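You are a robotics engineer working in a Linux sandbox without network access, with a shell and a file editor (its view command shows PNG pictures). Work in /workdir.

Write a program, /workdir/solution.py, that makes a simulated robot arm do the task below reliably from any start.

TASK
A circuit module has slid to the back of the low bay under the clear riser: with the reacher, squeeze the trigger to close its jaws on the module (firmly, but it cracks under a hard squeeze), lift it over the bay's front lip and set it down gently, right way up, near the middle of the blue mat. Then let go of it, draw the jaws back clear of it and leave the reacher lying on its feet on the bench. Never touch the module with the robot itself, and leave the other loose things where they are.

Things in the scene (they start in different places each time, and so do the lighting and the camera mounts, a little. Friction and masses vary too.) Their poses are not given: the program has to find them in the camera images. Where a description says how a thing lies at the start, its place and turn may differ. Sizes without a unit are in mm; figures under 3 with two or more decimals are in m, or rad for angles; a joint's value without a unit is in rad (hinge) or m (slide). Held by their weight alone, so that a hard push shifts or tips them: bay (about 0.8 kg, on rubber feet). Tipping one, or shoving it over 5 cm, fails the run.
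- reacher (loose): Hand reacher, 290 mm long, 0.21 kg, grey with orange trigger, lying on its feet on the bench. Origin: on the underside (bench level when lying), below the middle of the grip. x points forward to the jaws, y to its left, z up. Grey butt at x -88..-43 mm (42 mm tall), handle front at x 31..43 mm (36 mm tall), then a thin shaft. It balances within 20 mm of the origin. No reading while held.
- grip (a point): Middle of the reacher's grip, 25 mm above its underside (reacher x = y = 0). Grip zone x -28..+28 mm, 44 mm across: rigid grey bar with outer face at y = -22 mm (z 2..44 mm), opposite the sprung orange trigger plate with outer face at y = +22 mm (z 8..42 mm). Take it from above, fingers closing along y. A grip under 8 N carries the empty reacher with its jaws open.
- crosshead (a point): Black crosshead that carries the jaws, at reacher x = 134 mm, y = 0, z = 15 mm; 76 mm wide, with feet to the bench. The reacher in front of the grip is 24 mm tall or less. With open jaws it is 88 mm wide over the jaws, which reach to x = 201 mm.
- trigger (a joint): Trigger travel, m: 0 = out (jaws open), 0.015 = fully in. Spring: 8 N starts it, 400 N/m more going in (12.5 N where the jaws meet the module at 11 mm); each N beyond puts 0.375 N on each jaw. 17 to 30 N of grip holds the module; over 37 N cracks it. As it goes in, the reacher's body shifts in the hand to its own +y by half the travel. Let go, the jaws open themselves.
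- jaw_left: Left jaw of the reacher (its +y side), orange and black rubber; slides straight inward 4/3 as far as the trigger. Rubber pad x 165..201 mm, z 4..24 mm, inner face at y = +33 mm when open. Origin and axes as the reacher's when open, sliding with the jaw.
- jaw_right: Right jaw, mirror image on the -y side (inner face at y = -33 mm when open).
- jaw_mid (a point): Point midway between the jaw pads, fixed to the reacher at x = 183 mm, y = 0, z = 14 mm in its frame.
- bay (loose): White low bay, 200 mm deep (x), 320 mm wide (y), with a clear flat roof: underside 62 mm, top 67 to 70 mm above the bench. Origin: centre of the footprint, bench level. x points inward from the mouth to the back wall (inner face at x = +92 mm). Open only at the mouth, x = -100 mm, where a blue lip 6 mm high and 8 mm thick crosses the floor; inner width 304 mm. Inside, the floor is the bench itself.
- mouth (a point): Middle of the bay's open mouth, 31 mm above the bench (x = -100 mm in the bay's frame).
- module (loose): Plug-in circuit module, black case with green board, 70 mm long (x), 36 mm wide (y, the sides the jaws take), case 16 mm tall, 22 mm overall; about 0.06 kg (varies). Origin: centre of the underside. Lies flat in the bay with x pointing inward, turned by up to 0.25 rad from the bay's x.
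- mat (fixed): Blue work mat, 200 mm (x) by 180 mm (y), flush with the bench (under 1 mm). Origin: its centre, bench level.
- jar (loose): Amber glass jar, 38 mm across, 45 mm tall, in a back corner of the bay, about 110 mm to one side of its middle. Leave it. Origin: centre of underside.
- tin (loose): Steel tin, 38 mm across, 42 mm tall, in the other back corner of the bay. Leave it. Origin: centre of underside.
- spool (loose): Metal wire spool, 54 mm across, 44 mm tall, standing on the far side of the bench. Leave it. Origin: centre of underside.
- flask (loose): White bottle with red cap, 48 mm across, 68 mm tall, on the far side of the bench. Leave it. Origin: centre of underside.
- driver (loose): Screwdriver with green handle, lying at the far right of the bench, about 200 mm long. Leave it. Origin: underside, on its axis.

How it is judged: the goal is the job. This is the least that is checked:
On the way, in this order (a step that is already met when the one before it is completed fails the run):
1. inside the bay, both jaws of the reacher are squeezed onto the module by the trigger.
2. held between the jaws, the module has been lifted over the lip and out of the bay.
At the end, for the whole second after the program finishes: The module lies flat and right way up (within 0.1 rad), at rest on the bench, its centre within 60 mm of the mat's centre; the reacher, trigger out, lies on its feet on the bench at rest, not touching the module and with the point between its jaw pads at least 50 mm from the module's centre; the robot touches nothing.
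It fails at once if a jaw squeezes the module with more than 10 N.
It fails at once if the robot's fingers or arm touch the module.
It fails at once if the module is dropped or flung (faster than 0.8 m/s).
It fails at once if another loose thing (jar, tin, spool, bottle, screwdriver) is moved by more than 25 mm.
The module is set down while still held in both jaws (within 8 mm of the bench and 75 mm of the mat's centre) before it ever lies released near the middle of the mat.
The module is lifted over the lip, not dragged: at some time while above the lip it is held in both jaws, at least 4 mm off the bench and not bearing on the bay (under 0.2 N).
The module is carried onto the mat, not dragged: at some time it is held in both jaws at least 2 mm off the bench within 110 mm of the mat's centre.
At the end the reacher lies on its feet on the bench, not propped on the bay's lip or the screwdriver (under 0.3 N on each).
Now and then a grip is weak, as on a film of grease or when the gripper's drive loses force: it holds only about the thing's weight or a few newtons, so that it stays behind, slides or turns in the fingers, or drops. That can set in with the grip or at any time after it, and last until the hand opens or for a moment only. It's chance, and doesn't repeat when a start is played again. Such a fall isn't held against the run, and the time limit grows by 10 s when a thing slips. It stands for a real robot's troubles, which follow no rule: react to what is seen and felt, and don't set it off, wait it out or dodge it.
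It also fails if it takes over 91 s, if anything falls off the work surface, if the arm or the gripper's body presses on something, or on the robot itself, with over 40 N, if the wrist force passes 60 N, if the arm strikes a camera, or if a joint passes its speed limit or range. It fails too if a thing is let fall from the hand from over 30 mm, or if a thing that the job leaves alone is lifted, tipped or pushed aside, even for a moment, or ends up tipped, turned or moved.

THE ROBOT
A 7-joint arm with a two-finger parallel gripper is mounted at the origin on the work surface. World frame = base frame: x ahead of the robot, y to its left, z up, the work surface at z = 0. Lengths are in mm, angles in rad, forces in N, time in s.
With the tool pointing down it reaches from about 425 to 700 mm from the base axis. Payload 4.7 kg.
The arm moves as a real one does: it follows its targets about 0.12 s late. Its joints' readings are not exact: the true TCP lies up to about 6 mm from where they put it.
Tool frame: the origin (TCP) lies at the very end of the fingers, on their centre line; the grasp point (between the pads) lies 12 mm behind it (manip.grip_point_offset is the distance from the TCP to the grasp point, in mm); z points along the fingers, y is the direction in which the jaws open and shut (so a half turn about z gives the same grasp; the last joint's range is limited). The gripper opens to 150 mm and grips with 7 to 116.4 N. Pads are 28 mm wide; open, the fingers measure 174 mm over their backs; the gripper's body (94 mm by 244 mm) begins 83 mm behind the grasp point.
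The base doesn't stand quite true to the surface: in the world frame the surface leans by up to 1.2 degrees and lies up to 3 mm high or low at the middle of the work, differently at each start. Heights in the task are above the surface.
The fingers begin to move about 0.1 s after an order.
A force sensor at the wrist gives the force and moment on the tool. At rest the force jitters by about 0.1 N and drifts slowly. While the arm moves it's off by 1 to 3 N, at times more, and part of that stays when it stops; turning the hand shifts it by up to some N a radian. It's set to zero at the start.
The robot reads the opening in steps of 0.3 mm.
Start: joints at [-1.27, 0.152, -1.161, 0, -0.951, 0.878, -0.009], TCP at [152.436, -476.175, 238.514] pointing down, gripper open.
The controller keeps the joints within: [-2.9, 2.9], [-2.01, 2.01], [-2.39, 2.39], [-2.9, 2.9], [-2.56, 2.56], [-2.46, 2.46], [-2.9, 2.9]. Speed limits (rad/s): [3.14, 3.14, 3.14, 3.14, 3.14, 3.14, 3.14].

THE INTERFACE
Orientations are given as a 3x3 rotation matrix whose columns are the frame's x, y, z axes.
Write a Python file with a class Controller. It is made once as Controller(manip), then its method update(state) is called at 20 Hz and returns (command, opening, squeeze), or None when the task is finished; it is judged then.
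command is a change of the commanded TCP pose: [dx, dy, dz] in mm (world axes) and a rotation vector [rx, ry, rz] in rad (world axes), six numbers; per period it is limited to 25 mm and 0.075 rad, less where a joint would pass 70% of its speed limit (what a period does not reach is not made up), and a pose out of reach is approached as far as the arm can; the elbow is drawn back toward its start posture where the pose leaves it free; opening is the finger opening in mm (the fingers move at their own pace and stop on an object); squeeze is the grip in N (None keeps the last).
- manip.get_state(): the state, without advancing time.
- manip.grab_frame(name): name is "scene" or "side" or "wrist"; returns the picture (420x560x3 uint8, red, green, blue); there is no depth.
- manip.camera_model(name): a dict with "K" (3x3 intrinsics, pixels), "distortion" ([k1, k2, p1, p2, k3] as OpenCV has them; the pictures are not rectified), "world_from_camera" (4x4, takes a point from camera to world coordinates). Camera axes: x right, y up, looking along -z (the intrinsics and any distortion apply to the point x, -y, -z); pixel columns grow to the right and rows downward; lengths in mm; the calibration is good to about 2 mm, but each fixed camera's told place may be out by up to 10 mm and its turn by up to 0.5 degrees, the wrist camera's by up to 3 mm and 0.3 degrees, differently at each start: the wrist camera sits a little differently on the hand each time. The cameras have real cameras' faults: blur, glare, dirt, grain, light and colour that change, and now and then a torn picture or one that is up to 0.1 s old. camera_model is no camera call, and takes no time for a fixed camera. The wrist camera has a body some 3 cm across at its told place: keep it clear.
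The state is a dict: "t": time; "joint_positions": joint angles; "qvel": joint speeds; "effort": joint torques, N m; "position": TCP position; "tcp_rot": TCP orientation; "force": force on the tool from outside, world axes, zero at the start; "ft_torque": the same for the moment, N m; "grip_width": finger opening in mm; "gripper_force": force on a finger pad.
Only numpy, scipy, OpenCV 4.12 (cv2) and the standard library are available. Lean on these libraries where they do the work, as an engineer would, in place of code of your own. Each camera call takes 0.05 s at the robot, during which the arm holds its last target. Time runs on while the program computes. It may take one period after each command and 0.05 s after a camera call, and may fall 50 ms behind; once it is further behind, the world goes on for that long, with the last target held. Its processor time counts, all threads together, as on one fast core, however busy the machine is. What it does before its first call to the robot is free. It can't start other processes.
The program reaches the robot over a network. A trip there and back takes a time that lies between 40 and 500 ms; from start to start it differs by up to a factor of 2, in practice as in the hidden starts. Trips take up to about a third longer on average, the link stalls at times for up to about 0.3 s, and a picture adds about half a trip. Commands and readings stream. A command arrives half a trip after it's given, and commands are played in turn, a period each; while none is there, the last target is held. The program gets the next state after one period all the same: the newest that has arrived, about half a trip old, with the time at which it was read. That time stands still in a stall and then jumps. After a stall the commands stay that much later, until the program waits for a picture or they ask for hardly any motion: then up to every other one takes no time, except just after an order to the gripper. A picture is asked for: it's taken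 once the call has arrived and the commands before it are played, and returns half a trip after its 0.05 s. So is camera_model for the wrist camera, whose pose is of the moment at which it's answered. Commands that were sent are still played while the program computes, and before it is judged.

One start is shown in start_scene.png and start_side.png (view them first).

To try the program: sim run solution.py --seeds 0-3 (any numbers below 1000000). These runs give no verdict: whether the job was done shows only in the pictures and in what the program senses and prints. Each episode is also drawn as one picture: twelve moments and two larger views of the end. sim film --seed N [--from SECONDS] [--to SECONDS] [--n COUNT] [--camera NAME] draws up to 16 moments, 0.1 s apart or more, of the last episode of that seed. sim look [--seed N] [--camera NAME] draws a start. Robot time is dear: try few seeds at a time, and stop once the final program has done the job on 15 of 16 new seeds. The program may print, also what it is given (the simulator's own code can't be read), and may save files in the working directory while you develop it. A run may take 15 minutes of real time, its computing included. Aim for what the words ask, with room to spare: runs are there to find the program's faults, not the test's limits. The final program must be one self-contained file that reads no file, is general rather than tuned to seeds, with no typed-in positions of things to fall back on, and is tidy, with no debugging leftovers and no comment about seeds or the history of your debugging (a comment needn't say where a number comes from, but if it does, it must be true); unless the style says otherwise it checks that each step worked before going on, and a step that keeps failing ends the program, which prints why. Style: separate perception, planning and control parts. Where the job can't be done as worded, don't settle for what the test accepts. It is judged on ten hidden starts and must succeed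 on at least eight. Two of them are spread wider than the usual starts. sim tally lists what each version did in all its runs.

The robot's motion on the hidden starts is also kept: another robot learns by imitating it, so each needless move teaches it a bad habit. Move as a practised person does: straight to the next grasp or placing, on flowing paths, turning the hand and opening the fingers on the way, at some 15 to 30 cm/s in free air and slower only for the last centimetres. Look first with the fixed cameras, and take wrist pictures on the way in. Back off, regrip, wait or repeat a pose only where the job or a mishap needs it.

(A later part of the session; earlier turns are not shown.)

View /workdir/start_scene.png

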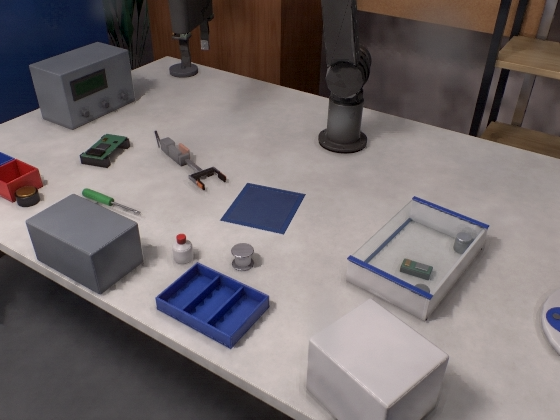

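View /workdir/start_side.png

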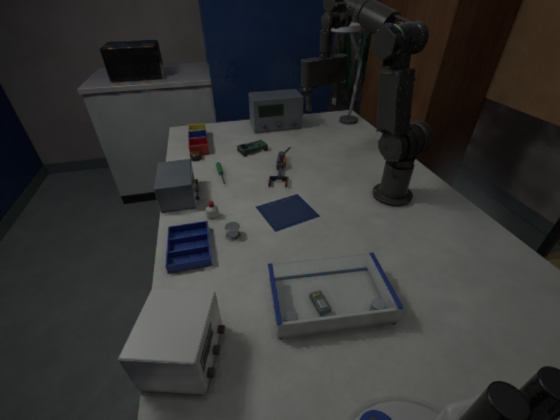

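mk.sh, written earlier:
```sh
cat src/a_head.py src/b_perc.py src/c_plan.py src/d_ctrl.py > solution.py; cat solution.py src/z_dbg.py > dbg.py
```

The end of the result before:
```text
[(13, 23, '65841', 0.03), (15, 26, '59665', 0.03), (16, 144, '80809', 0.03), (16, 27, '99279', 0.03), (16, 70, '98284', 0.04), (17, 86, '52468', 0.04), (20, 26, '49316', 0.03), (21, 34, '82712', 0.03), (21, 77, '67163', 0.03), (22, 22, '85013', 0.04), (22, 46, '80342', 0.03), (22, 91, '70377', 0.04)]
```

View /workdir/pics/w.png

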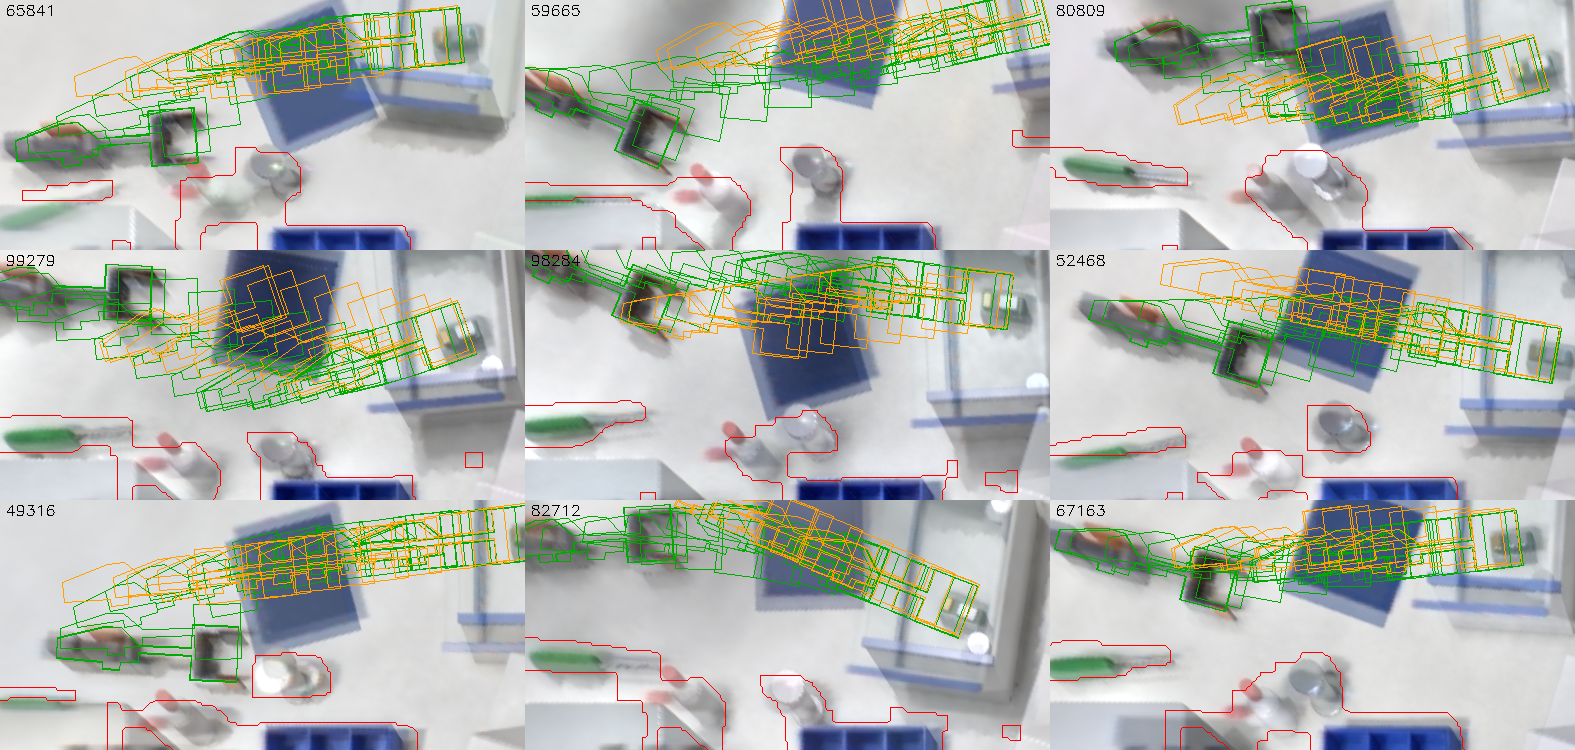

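```bash
cd /workdir; cat > run.sh <<'E'
sim run $1 --seeds $2 > last.txt; cat last.txt >> all.txt; grep -vE "printed|drawn|survey" last.txt | sed -e 's/(forces.*limit)//' -e 's/-\?0\.000 //g' -e 's/ s of it while the program computed//' -e 's/: the module is on the mat and.*//'
E
sh run.sh dbg.py 100-111
```

```text
seed 100: ran (23.05 s, 1.67)
  peaks : {'wrist_N': 15.93, 'joint_speed': 0.26}
    id 12473
    3.9 handle cpu 0.10 3.5 9.3 2.6 0.005 q [0.75|0.78|0.85]
    9.2 held cpu 0.08 [6.5 1.7 3.3 -0.005 0.015] q [0.77 0.86]
    13.4 held cpu 0.13 [-2.0 1.1 -3.1 -0.002 -0.006, 184.8 0.0 1.9 0.004 0.000] q [0.73 0.74]
    16.2 held cpu 0.10 [-3.4 -0.8 1.4 0.003, 184.8 -0.0 1.0 -0.009 -0.000] q [0.73 0.83]
    21.5 lying cpu 0.28 (2.0 -2.7 0.3 -0.004 -0.007 -0.014, (264.2)) q [0.78 0.79]
    21.7 lying cpu 0.15 (1.3 -0.7 -0.3 0.002 -0.034 -0.027, (2.1)) q [0.79 0.87]
    Done
seed 101: ran (21.79 s, 1.6)
  peaks : {'wrist_N': 15.9, 'joint_speed': 0.31}
    id 86830
    3.3 handle cpu 0.10 8.4 11.7 -0.4 0.005 q [0.76|0.77|0.9]
    8.2 held cpu 0.07 [2.8 2.7 1.1 -0.002 0.013] q [0.75 0.91]
    12.7 held cpu 0.11 [0.2 2.0 -1.1 -0.002 -0.004, 181.8 0.0 -0.1 -0.028 -0.000] q [0.64 0.91]
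    15.1 held cpu 0.10 [-1.8 -1.7 0.4 -0.001 0.007, 180.5 0.0 -2.3 -0.045 0.000] q [0.79 0.93]
    20.3 lying cpu 0.27 (0.3 -1.9 -0.1 -0.015 0.001 -0.005, (265.8)) q [0.77 0.82]
    20.4 lying cpu 0.15 (1.2 -0.2 1.6 0.013 0.004 -0.026, (1.9)) q [0.95 0.93]
    Done
seed 102: ran (21.82 s, 1.61)
  peaks : {'wrist_N': 11.91, 'joint_speed': 0.42}
    id 98153
    3.1 handle cpu 0.10 -2.5 7.2 -6.5 -0.013 q [0.54|0.65|0.85]
    8.9 held cpu 0.07 [-1.8 3.3 -0.0 -0.001] q [0.73 0.81]
    12.6 held cpu 0.11 [1.6 -1.3 -1.7 -0.003 0.018, 179.4 -0.0 -1.2 -0.002 -0.000] q [0.8 0.68]
    15.2 held cpu 0.10 [-2.7 -2.0 1.3 0.001 -0.013, 179.4 0.0 0.5 -0.015 0.000] q [0.74 0.9 ]
    20.3 lying cpu 0.29 (3.6 -1.8 -1.0 0.004 -0.006 -0.002, (262.2)) q [0.74 0.84]
    20.5 lying cpu 0.15 (3.6 -1.4 1.1 0.002 -0.038 -0.001, (5.8)) q [0.77 0.94]
    Done
seed 103: ran (24.43 s, 1.72)
  peaks : {'wrist_N': 12.8, 'joint_speed': 0.33}
    id 59665
    3.9 handle cpu 0.11 -0.5 1.2 -1.1 0.001 q [0.69|0.71|0.81]
    9.8 held cpu 0.08 [4.8 2.6 2.2 -0.007 0.008] q [0.83 0.88]
    13.8 held cpu 0.14 [0.1 3.0 -2.6 -0.002 -0.018, 183.2 0.0 2.9 -0.037 -0.000] q [0.8 0.77]
    17.0 held cpu 0.11 [-3.7 -1.1 -0.2 0.003 -0.008, 185.8 -0.0 2.8 -0.056 -0.000] q [0.77 0.78]
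    22.9 lying cpu 0.27 (4.2 -7.0 -1.2 -0.023 -0.013 0.024, (260.0)) q [0.83 0.81]
    23.1 lying cpu 0.15 (-0.2 1.9 0.2 -0.009 -0.019 -0.013, (1.2)) q [0.81 0.82]
    Done
seed 104: ran (22.47 s, 1.58)
  peaks : {'wrist_N': 12.4, 'joint_speed': 0.33}
    id 5819
    3.5 handle cpu 0.10 -0.6 4.3 -2.4 0.005 q [0.76|0.74|0.9]
    9.0 held cpu 0.07 [-1.5 2.4 -2.8 -0.001 0.012] q [0.73 0.88]
    12.9 held cpu 0.12 [2.1 1.4 0.5 -0.003 -0.006, 179.0 -0.0 -2.5 0.012 -0.000] q [0.72 0.84]
    15.5 held cpu 0.10 [-2.6 -1.8 1.9 0.001 0.004, 178.8 0.0 -2.9 -0.019 -0.000] q [0.81 0.92]
    21.0 lying cpu 0.25 (1.9 -3.0 -1.6 0.011 -0.005 -0.002, (264.1)) q [0.78 0.9 ]
    21.1 lying cpu 0.14 (1.8 0.1 2.7 0.008 -0.038 -0.035, (1.4)) q [0.93 0.97]
    Done
seed 105: ran (24.85 s, 1.68)
  peaks : {'wrist_N': 11.56, 'joint_speed': 0.24}
    id 80882
    3.9 handle cpu 0.10 5.5 0.6 0.9 -0.005 q [0.76|0.72|0.84]
    9.6 held cpu 0.08 [8.2 0.8 4.0 -0.007 0.012] q [0.85 0.87]
    14.2 held cpu 0.14 [-0.3 2.0 -1.3 -0.017, 183.0 0.0 1.5 -0.004 -0.000] q [0.76 0.82]
    17.5 held cpu 0.11 [-5.1 -1.1 -4.0 -0.001 0.012, 182.0 0.0 0.9 -0.013 -0.000] q [0.81 0.84]
    23.3 lying cpu 0.25 (-2.8 -1.4 -1.1 -0.001 0.006 0.001, (271.9)) q [0.84 0.83]
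    23.5 lying cpu 0.15 (2.6 0.3 -3.7 0.013 -0.022 -0.008, (3.8)) q [0.95 0.79]
    Done
seed 106: ran (24.56 s, 1.66)
  peaks : {'wrist_N': 18.49, 'joint_speed': 0.32}
    id 52468
    4.5 handle cpu 0.10 -4.6 7.6 3.1 0.001 q [0.74|0.79|0.87]
    9.8 held cpu 0.08 [1.4 1.6 0.9 -0.007 0.013] q [0.78 0.76]
    14.1 held cpu 0.13 [0.6 0.8 -1.4 -0.003 0.003, 180.9 -0.0 0.4 0.036 0.000] q [0.79 0.78]
    17.2 held cpu 0.10 [-0.6 -3.4 1.2 0.001 0.004, 182.1 0.0 0.7 -0.004 -0.000] q [0.84 0.86]
    23.0 lying cpu 0.26 (-4.9 0.9 -1.0 -0.008 -0.007 -0.021, (267.1)) q [0.81 0.83]
    23.2 lying cpu 0.16 (-1.1 0.4 -0.7 -0.006 -0.033 -0.016, (2.3)) q [0.93 0.81]
    Done
seed 107: ran (24.57 s, 1.58)
  peaks : {'wrist_N': 8.74, 'joint_speed': 0.29}
    id 99279
    3.8 handle cpu 0.11 -2.8 11.9 -1.2 -0.022 q [0.69|0.59|0.81]
    9.6 held cpu 0.08 [7.8 1.6 1.8 -0.001 0.020] q [0.75 0.82]
    13.8 held cpu 0.12 [-2.4 3.8 -3.4 0.002 -0.011, 185.6 0.0 3.0 -0.049 -0.000] q [0.78 0.75]
    16.8 held cpu 0.10 [-0.9 -2.3 2.1 0.006 -0.007, 186.0 0.0 4.2 -0.036 0.000] q [0.8 0.85]
    23.0 lying cpu 0.26 (-2.7 -1.5 -0.7 -0.009 -0.009 -0.006, (266.1)) q [0.81 0.83]
    23.2 lying cpu 0.16 (-0.8 1.9 -0.3 0.004 -0.009 0.006, (2.1)) q [0.92 0.85]
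    Done
seed 108: ran (23.33 s, 1.62)
  peaks : {'wrist_N': 11.29, 'joint_speed': 0.33}
    id 67163
    4.0 handle cpu 0.10 -2.9 -0.1 -0.1 -0.010 q [0.68|0.71|0.81]
    9.3 held cpu 0.07 [0.3 -0.6 -2.2 -0.004 0.010] q [0.78 0.81]
    13.8 held cpu 0.12 [2.6 0.7 2.9 -0.001 -0.024, 179.2 -0.0 -0.5 0.011 -0.000] q [0.63 0.76]
    16.5 held cpu 0.10 [1.2 -1.7 0.3 0.004 0.003, 180.2 -0.0 -0.8 -0.010 0.000] q [0.77 0.81]
    21.8 lying cpu 0.27 (-5.7 -0.0 -0.6 -0.005 0.001 0.013, (266.6)) q [0.8 0.76]
    22.0 lying cpu 0.14 (-2.8 4.4 -2.0 0.019 -0.058 -0.015, (3.3)) q [0.91 0.94]
    Done
seed 109: ran (24.63 s, 1.62)
  peaks : {'wrist_N': 11.76, 'joint_speed': 0.37}
    id 80342
    4.1 handle cpu 0.11 -10.9 10.3 3.1 -0.006 q [0.76|0.67|0.84]
    9.7 held cpu 0.08 [2.0 1.5 4.8 0.023] q [0.75 0.92]
    14.3 held cpu 0.12 [-1.3 3.6 -1.7 0.002 -0.014, 181.6 -0.0 0.1 -0.049 0.000] q [0.67 0.86]
    17.5 held cpu 0.09 [-3.6 -2.3 -2.1 0.001 0.005, 182.7 -0.0 0.2 -0.044 -0.000] q [0.85 0.91]
    23.1 lying cpu 0.26 (-1.1 -1.3 -0.8 -0.010 -0.003 -0.009, (266.7)) q [0.8 0.82]
    23.3 lying cpu 0.15 (0.3 -1.1 0.5 -0.019 -0.012 -0.033, (3.2)) q [0.95 0.9 ]
    Done
seed 110: ran (23.95 s, 1.68)
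  peaks : {'wrist_N': 9.55, 'joint_speed': 0.25}
    id 49316
    4.2 handle cpu 0.10 7.7 0.1 -2.5 0.006 q [0.82|0.75|0.88]
    9.6 held cpu 0.08 [1.3 2.5 -4.2 -0.008 0.010] q [0.89 0.83]
    13.9 held cpu 0.12 [2.3 -0.5 -0.5 -0.001 -0.008, 180.0 0.0 1.2 -0.012 -0.000] q [0.77 0.83]
    17.1 held cpu 0.10 [-3.5 -3.0 3.2 -0.003 0.009, 178.9 0.0 0.2 -0.007 -0.000] q [0.85 0.89]
    22.5 lying cpu 0.27 (0.8 -0.6 -1.7 -0.024 -0.010 -0.010, (266.5)) q [0.8 0.83]
    22.6 lying cpu 0.15 (1.1 -0.7 3.1 0.016 -0.023 -0.002, (3.7)) q [0.86 0.93]
    Done
seed 111: ran (22.27 s, 1.71)
  peaks : {'wrist_N': 6.65, 'joint_speed': 0.25}
    id 80809
    3.7 handle cpu 0.10 0.9 9.6 1.2 -0.003 q [0.69|0.69|0.83]
    8.5 held cpu 0.08 [5.8 1.6 1.4 -0.006 0.017] q [0.81 0.86]
    12.3 held cpu 0.12 [-3.9 2.6 -2.3 -0.005 -0.015, 186.5 -0.0 1.0 -0.040 -0.000] q [0.83 0.8 ]
    15.0 held cpu 0.10 [-2.8 3.4 -2.3 0.002 -0.018, 187.5 -0.0 2.5 -0.041 -0.000] q [0.8 0.85]
    20.8 lying cpu 0.29 (0.7 -8.8 -1.0 -0.069 0.006 0.015, (264.3)) q [0.82 0.79]
    20.9 lying cpu 0.15 (1.3 0.7 0.0 -0.017 -0.030 -0.024, (0.8)) q [0.92 0.93]
    Done
12 run
```

```bash
cd /workdir; cat > wk.py <<'E'
import pickle,glob,numpy as np
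for f in glob.glob('data/r_*')+glob.glob('keep/r_*'):
    L=pickle.load(open(f,'rb'))['log']
    b=[(round(l['t'],1),l['ph'],round(l['gripper_force'],1),round(l['grip_width'],1)) for i,l in enumerate(L) if i>20 and all(x['op']==0 and x['sq']==l['sq'] for x in L[i-16:i+1]) and l['gripper_force']<.85*l['sq']]
    if b:print(f,len(b),b[:3])
E
python3 wk.py; cat > src/z_inj.py <<'E'

# id: (phase, periods into it, opening, duration in periods)
PLAN=eval(open('plan.txt').read())
_D=Controller
class Controller(_D):
    n=0;left=None
    def inject(s,r,st):
        ph,at,op,dur=PLAN[s.id]
        if s.left is None and s.ph.startswith(ph):
            s.n+=1
            if s.n>at: s.left=dur; print('INJECT %.1f'%st['t'],PLAN[s.id])
        if s.left:
            if r[1]>60: s.left=0; return r
            s.left-=1; return r[0],op,7.0
        return r
E
cat > plan.txt <<'E'
{'70377':('take_module/move',0,44.6,999),'88508':('take_module/move',25,50,6),'84984':('take_module/land',12,44.6,999),'71027':('deliver/move',4,44.4,999),
'96020':('deliver/move',12,44.0,999),'78624':('deliver/move',14,45,6),'85206':('draw_back',3,44.8,999),'55162':('take_module/land',17,47,5)}
E
echo 'cat dbg.py src/z_inj.py > inj.py' >> mk.sh; sh mk.sh; sh run.sh inj.py 0-7 | cut -c1-170
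```

```text
seed 0: ran (33.33 s, 2.24)
  peaks : {'wrist_N': 11.88, 'joint_speed': 0.28}
    id 70377
    3.9 handle cpu 0.12 -0.8 3.1 7.2 0.013 q [0.83|0.8|0.89]
    INJECT 6.1 ('take_module/move', 0, 44.6, 999)
    Mishap: the grip has gone weak.
    10.4 lying cpu 0.27 (-3.1 -1.5 0.1 -0.002 -0.008 -0.000, (316.9)) q [0.85 0.84]
    10.6 lying cpu 0.18 (-0.4 0.1 -0.6 -0.013 0.011 0.005, (432.9)) q [0.9 0.84]
    12.3 handle cpu 0.11 -1.3 3.8 7.2 0.019 q [0.83|0.79|0.89]
    17.9 held cpu 0.07 [1.6 2.9 3.1 -0.013 0.005] q [0.84 0.89]
    22.1 held cpu 0.13 [0.5 0.7 -1.3 -0.006 -0.003, 180.4 0.0 0.1 0.026 0.000] q [0.73 0.82]
    25.8 held cpu 0.09 [-6.5 -0.0 -4.4 0.003 -0.004, 181.9 -0.0 -1.5 0.010 -0.000] q [0.78 0.83]
    31.8 lying cpu 0.25 (5.1 -2.9 -0.2 -0.006 -0.008 0.002, (263.1)) q [0.77 0.78]
    31.8 lying cpu 0.13 (3.8 4.0 0.5 -0.016 -0.063 0.004, (3.4)) q [0.78 0.93]
    Done
seed 1: ran (30.07 s, 2.31)
  peaks : {'wrist_N': 12.26, 'joint_speed': 0.19}
    id 88508
    3.9 handle cpu 0.10 -1.8 11.4 5.1 0.003 q [0.78|0.8|0.85]
    INJECT 7.3 ('take_module/move', 25, 50, 6)
    Mishap: the fingers are 48.8 mm apart, not 44 mm.
    10.4 lying cpu 0.29 (-58.4 6.7 -0.6 -0.026 -0.007 -0.121, (178.3)) q [0.79 0.77]
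    10.6 lying cpu 0.17 (0.1 -0.5 -0.2 -0.050 -0.021 -0.006, (368.4)) q [0.92 0.94]
    12.2 handle cpu 0.10 -5.1 8.8 0.6 0.004 q [0.68|0.7|0.86]
    16.7 held cpu 0.08 [-1.4 1.6 0.6 -0.005 0.003] q [0.83 0.82]
    20.7 held cpu 0.13 [0.1 -0.2 -1.6 -0.001 -0.003, 182.9 0.0 1.5 -0.027 -0.000] q [0.81 0.84]
    23.6 held cpu 0.09 [-2.8 -0.7 1.3 0.004 0.000, 183.0 -0.0 1.4 -0.030 0.000] q [0.8 0.84]
    28.6 lying cpu 0.26 (2.1 -2.3 -1.7 -0.007 -0.010 -0.007, (263.5)) q [0.84 0.81]
    28.7 lying cpu 0.14 (0.3 0.9 -2.3 -0.009 -0.015 -0.009, (2.2)) q [0.85 0.82]
    Done
seed 2: ran (34.83 s, 2.73)
  peaks : {'wrist_N': 10.8, 'joint_speed': 0.27}
    id 84984
    4.3 handle cpu 0.10 -16.3 16.4 -2.3 -0.009 q [0.76|0.75|0.86]
    9.3 held cpu 0.07 [-4.9 -1.0 -0.1 -0.006 0.017] q [0.85 0.77]
    INJECT 9.9 ('take_module/land', 12, 44.6, 999)
    Mishap: the grip has gone weak.
    14.1 lying cpu 0.29 (-70.4 3.8 -1.9 -0.031 -0.020 -0.011, (120.7)) q [0.72 0.68]
    14.2 lying cpu 0.15 (-0.1 0.1 -0.4 -0.019 -0.014 -0.013, (281.0)) q [0.96 0.9 ]
    15.9 handle cpu 0.10 -20.0 7.8 3.4 0.010 q [0.65|0.65|0.82]
    20.4 held cpu 0.50 [-1.7 1.7 -1.8 -0.014 -0.005] q [0.73 0.6 |0.74 0.6 |0.73 0.59|0.71 0.57|0.59 0.6 |0.74 0.6 |0.39 0.5 ]
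    24.4 held cpu 0.11 [-1.4 2.7 -2.8 0.001 0.000, 181.7 0.0 0.7 0.016 -0.000] q [0.82 0.76]
    27.2 held cpu 0.09 [4.3 -1.5 1.1 0.001 0.004, 182.7 0.0 -0.1 -0.015 0.000] q [0.81 0.89]
    33.3 lying cpu 0.25 (1.5 -3.8 -2.9 -0.002 -0.015 0.007, (256.3)) q [0.82 0.87]
    33.5 lying cpu 0.14 (-1.3 -1.7 2.4 -0.007 -0.032 -0.001, (4.9)) q [0.93 0.87]
    Done
seed 3: ran (38.7 s, 2.51)
  peaks : {'wrist_N': 17.05, 'joint_speed': 0.3}
    id 71027
    4.3 handle cpu 0.10 -0.3 4.5 -5.2 -0.008 q [0.77|0.69|0.87]
    10.2 held cpu 0.08 [2.2 0.2 0.4 -0.007 0.010] q [0.87 0.82]
    14.1 held cpu 0.12 [1.6 1.0 -1.4 -0.004 -0.012, 180.2 0.0 -0.2 0.014 0.000] q [0.82 0.8 ]
    INJECT 14.3 ('deliver/move', 4, 44.4, 999)
    Mishap: the fingers are 43.9 mm apart, not 32 mm.
    18.8 lying cpu 0.31 (0.8 -4.2 2.1 -0.008 -0.076 -0.009, (158.5)) q [0.73 0.76]
    18.9 lying cpu 0.17 (5.8 6.1 -0.4 -0.028 -0.006 -0.282, (360.1)) q [0.97 0.91]
    20.7 handle cpu 0.10 -9.5 -1.3 -6.2 -0.006 q [0.71|0.72|0.8]
    25.0 held cpu 0.07 [3.7 -2.6 0.9 -0.013 0.018] q [0.75 0.78]
    28.3 held cpu 0.11 [-1.6 -1.0 -2.8 -0.007 -0.009, 184.8 0.0 2.3 0.061 0.000] q [0.82 0.81]
    31.5 held cpu 0.09 [-4.0 -0.5 -2.3 -0.005 -0.008, 186.5 -0.0 2.2 0.026 0.000] q [0.84 0.79]
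    37.2 lying cpu 0.23 (2.1 -1.6 -1.1 -0.006 -0.001 0.012, (263.2)) q [0.84 0.79]
    37.3 lying cpu 0.13 (3.4 -1.7 2.7 0.007 -0.060 -0.005, (4.0)) q [0.94 0.75]
    Done
seed 4: ran (37.56 s, 2.42)
  peaks : {'wrist_N': 16.99, 'joint_speed': 0.34}
    id 96020
    3.9 handle cpu 0.09 -0.9 4.6 4.2 -0.021 q [0.52|0.52|0.67]
    9.9 held cpu 0.07 [6.2 1.8 6.9 -0.002 0.010] q [0.77 0.85]
    13.7 held cpu 0.13 [-1.9 1.7 -1.2 0.003 -0.001, 184.1 0.0 0.2 -0.039 -0.000] q [0.85 0.76]
    INJECT 14.3 ('deliver/move', 12, 44.0, 999)
    Mishap: the fingers are 36.2 mm apart, not 32 mm.
    18.3 lying cpu 0.29 (0.1 -7.5 2.7 -0.006 -0.048 0.004, (152.9)) q [0.73 0.79]
    18.4 lying cpu 0.16 (-48.7 -13.7 -0.7 -0.024 -0.161, (369.5)) q [0.9 0.83]
    20.1 handle cpu 0.09 -6.0 1.7 -2.0 -0.011 q [0.64|0.65|0.8]
    24.3 held cpu 0.07 [2.8 -3.5 3.3 -0.003 0.016] q [0.7 0.72]
    27.5 held cpu 0.11 [-3.2 2.3 2.0 -0.001 0.003, 184.9 -0.0 -4.7 -0.017 0.000] q [0.71 0.73]
    30.6 held cpu 0.09 [-1.7 -2.9 -2.8 -0.002 -0.006, 185.5 0.0 -4.3 -0.007 0.000] q [0.78 0.8 ]
    36.0 lying cpu 0.25 (-0.1 -2.9 0.7 -0.013 -0.001 -0.007, (264.5)) q [0.82 0.81]
    36.2 lying cpu 0.14 (2.9 -4.2 2.7 -0.002 -0.035 -0.014, (8.5)) q [0.93 0.8 ]
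    Done
seed 5: stopped at 15.51 s: the program stopped with an error, or used up its computing time (15.51 s, 1.12)
  peaks : {'wrist_N': 56.26, 'joint_speed': 0.26}
    Traceback (most recent call last):
      File "/workdir/inj.py", line 874, in run
        yield from self.deliver(load)
      File "/workdir/inj.py", line 1010, in deliver
        yield from self.move(self.planner.to_mat(self.reacher, load))
      File "/workdir/inj.py", line 918, in move
        self.check_grip()
        ~~~~~~~~~~~~~~~^^
      File "/workdir/inj.py", line 929, in check_grip
        raise StepFailed(f"the fingers are {self.arm.felt('grip_width'):.1f} mm apart, not {self.width:.0f} mm")
    program.StepFailed: the fingers are 43.6 mm apart, not 32 mm
    
    During handling of the above exception, another exception occurred:
    
    Traceback (most recent call last):
      File "/workdir/inj.py", line 1092, in update
        r=_C.update(s,st)
      File "/workdir/inj.py", line 1054, in update
        change = next(self.steps, None)
      File "/workdir/inj.py", line 878, in run
        yield from self.put_down()
      File "/workdir/inj.py", line 1026, in put_down
        yield from self.land([Stop(level(self.reacher, 5), SLOW), Stop(level(self.reacher, 1), CREEP)], 0.3)
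      File "/workdir/inj.py", line 944, in land
        yield from self.move(stops, rounding, touched)
      File "/workdir/inj.py", line 917, in move
        raise StepFailed("the hand or the reacher bumped into something")
    program.StepFailed: the hand or the reacher bumped into something
    id 78624
    4.1 handle cpu 0.11 -7.5 17.7 -1.1 -0.003 q [0.71|0.74|0.85]
    9.7 held cpu 0.07 [-3.4 0.9 1.8 -0.002 0.023] q [0.8 0.82]
    13.5 held cpu 0.10 [-2.3 4.9 -4.9 -0.005 -0.015, 184.6 0.0 2.6 -0.005 -0.000] q [0.71 0.83]
    INJECT 14.2 ('deliver/move', 14, 45, 6)
    Mishap: the fingers are 43.6 mm apart, not 32 mm.
seed 6: ran (33.98 s, 2.14)
  peaks : {'wrist_N': 16.16, 'joint_speed': 0.24}
    id 85206
    4.2 handle cpu 0.10 -4.4 12.5 5.2 -0.005 q [0.64|0.7|0.87]
    9.8 held cpu 0.07 [2.4 2.5 0.7 -0.009 0.017] q [0.82 0.86]
    14.0 held cpu 0.12 [-0.6 0.9 -1.1 0.001 -0.002, 183.4 0.0 0.7 -0.044 -0.000] q [0.88 0.79]
    17.5 held cpu 0.09 [-3.4 -2.1 -0.7 0.005 0.003, 183.4 0.0 0.6 -0.021 -0.000] q [0.75 0.92]
    INJECT 19.4 ('draw_back', 3, 44.8, 999)
    Mishap: the grip has gone weak.
    24.0 lying cpu 0.26 (34.0 -3.9 -0.2 -0.024 -0.006 0.007, (187.6)) q [0.8 0.88]
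    24.2 lying cpu 0.13 (0.6 -1.0 2.8 -0.023 -0.002 0.005, (3.6)) q [0.89 0.93]
    26.0 handle cpu 0.09 -7.7 12.0 5.0 -0.011 q [0.68|0.71|0.86]
    32.5 lying cpu 0.24 (-0.4 -0.1 -0.4 -0.002 -0.007 0.005, (266.3)) q [0.79 0.88]
    32.6 lying cpu 0.13 (-0.4 0.4 -0.8 -0.011 -0.003 -0.018, (3.7)) q [0.88 0.83]
    Done
seed 7: ran (26.22 s, 1.68)
  peaks : {'wrist_N': 20.4, 'joint_speed': 0.23}
    id 55162
    4.3 handle cpu 0.09 -8.2 3.6 1.2 -0.015 q [0.78|0.73|0.86]
    10.2 held cpu 0.08 [-0.1 1.3 0.8 -0.004 0.005] q [0.8 0.86]
    INJECT 11.0 ('take_module/land', 17, 47, 5)
    14.5 held cpu 0.13 [-11.1 0.5 -9.3 -0.008 -0.004, 199.5 0.0 4.6 0.033 0.000] q [0.67 0.83]
    18.6 held cpu 0.10 [-1.7 -3.8 -2.7 -0.007 0.006, 197.9 -0.0 4.6 0.061 -0.000] q [0.8 0.84]
    24.7 lying cpu 0.24 (-2.5 0.7 -1.6 -0.010 -0.010, (268.7)) q [0.85 0.77]
    24.8 lying cpu 0.14 (1.8 -0.6 -0.0 0.013 -0.111 -0.017, (3.4)) q [0.93 0.84]
    Done
8 run
```

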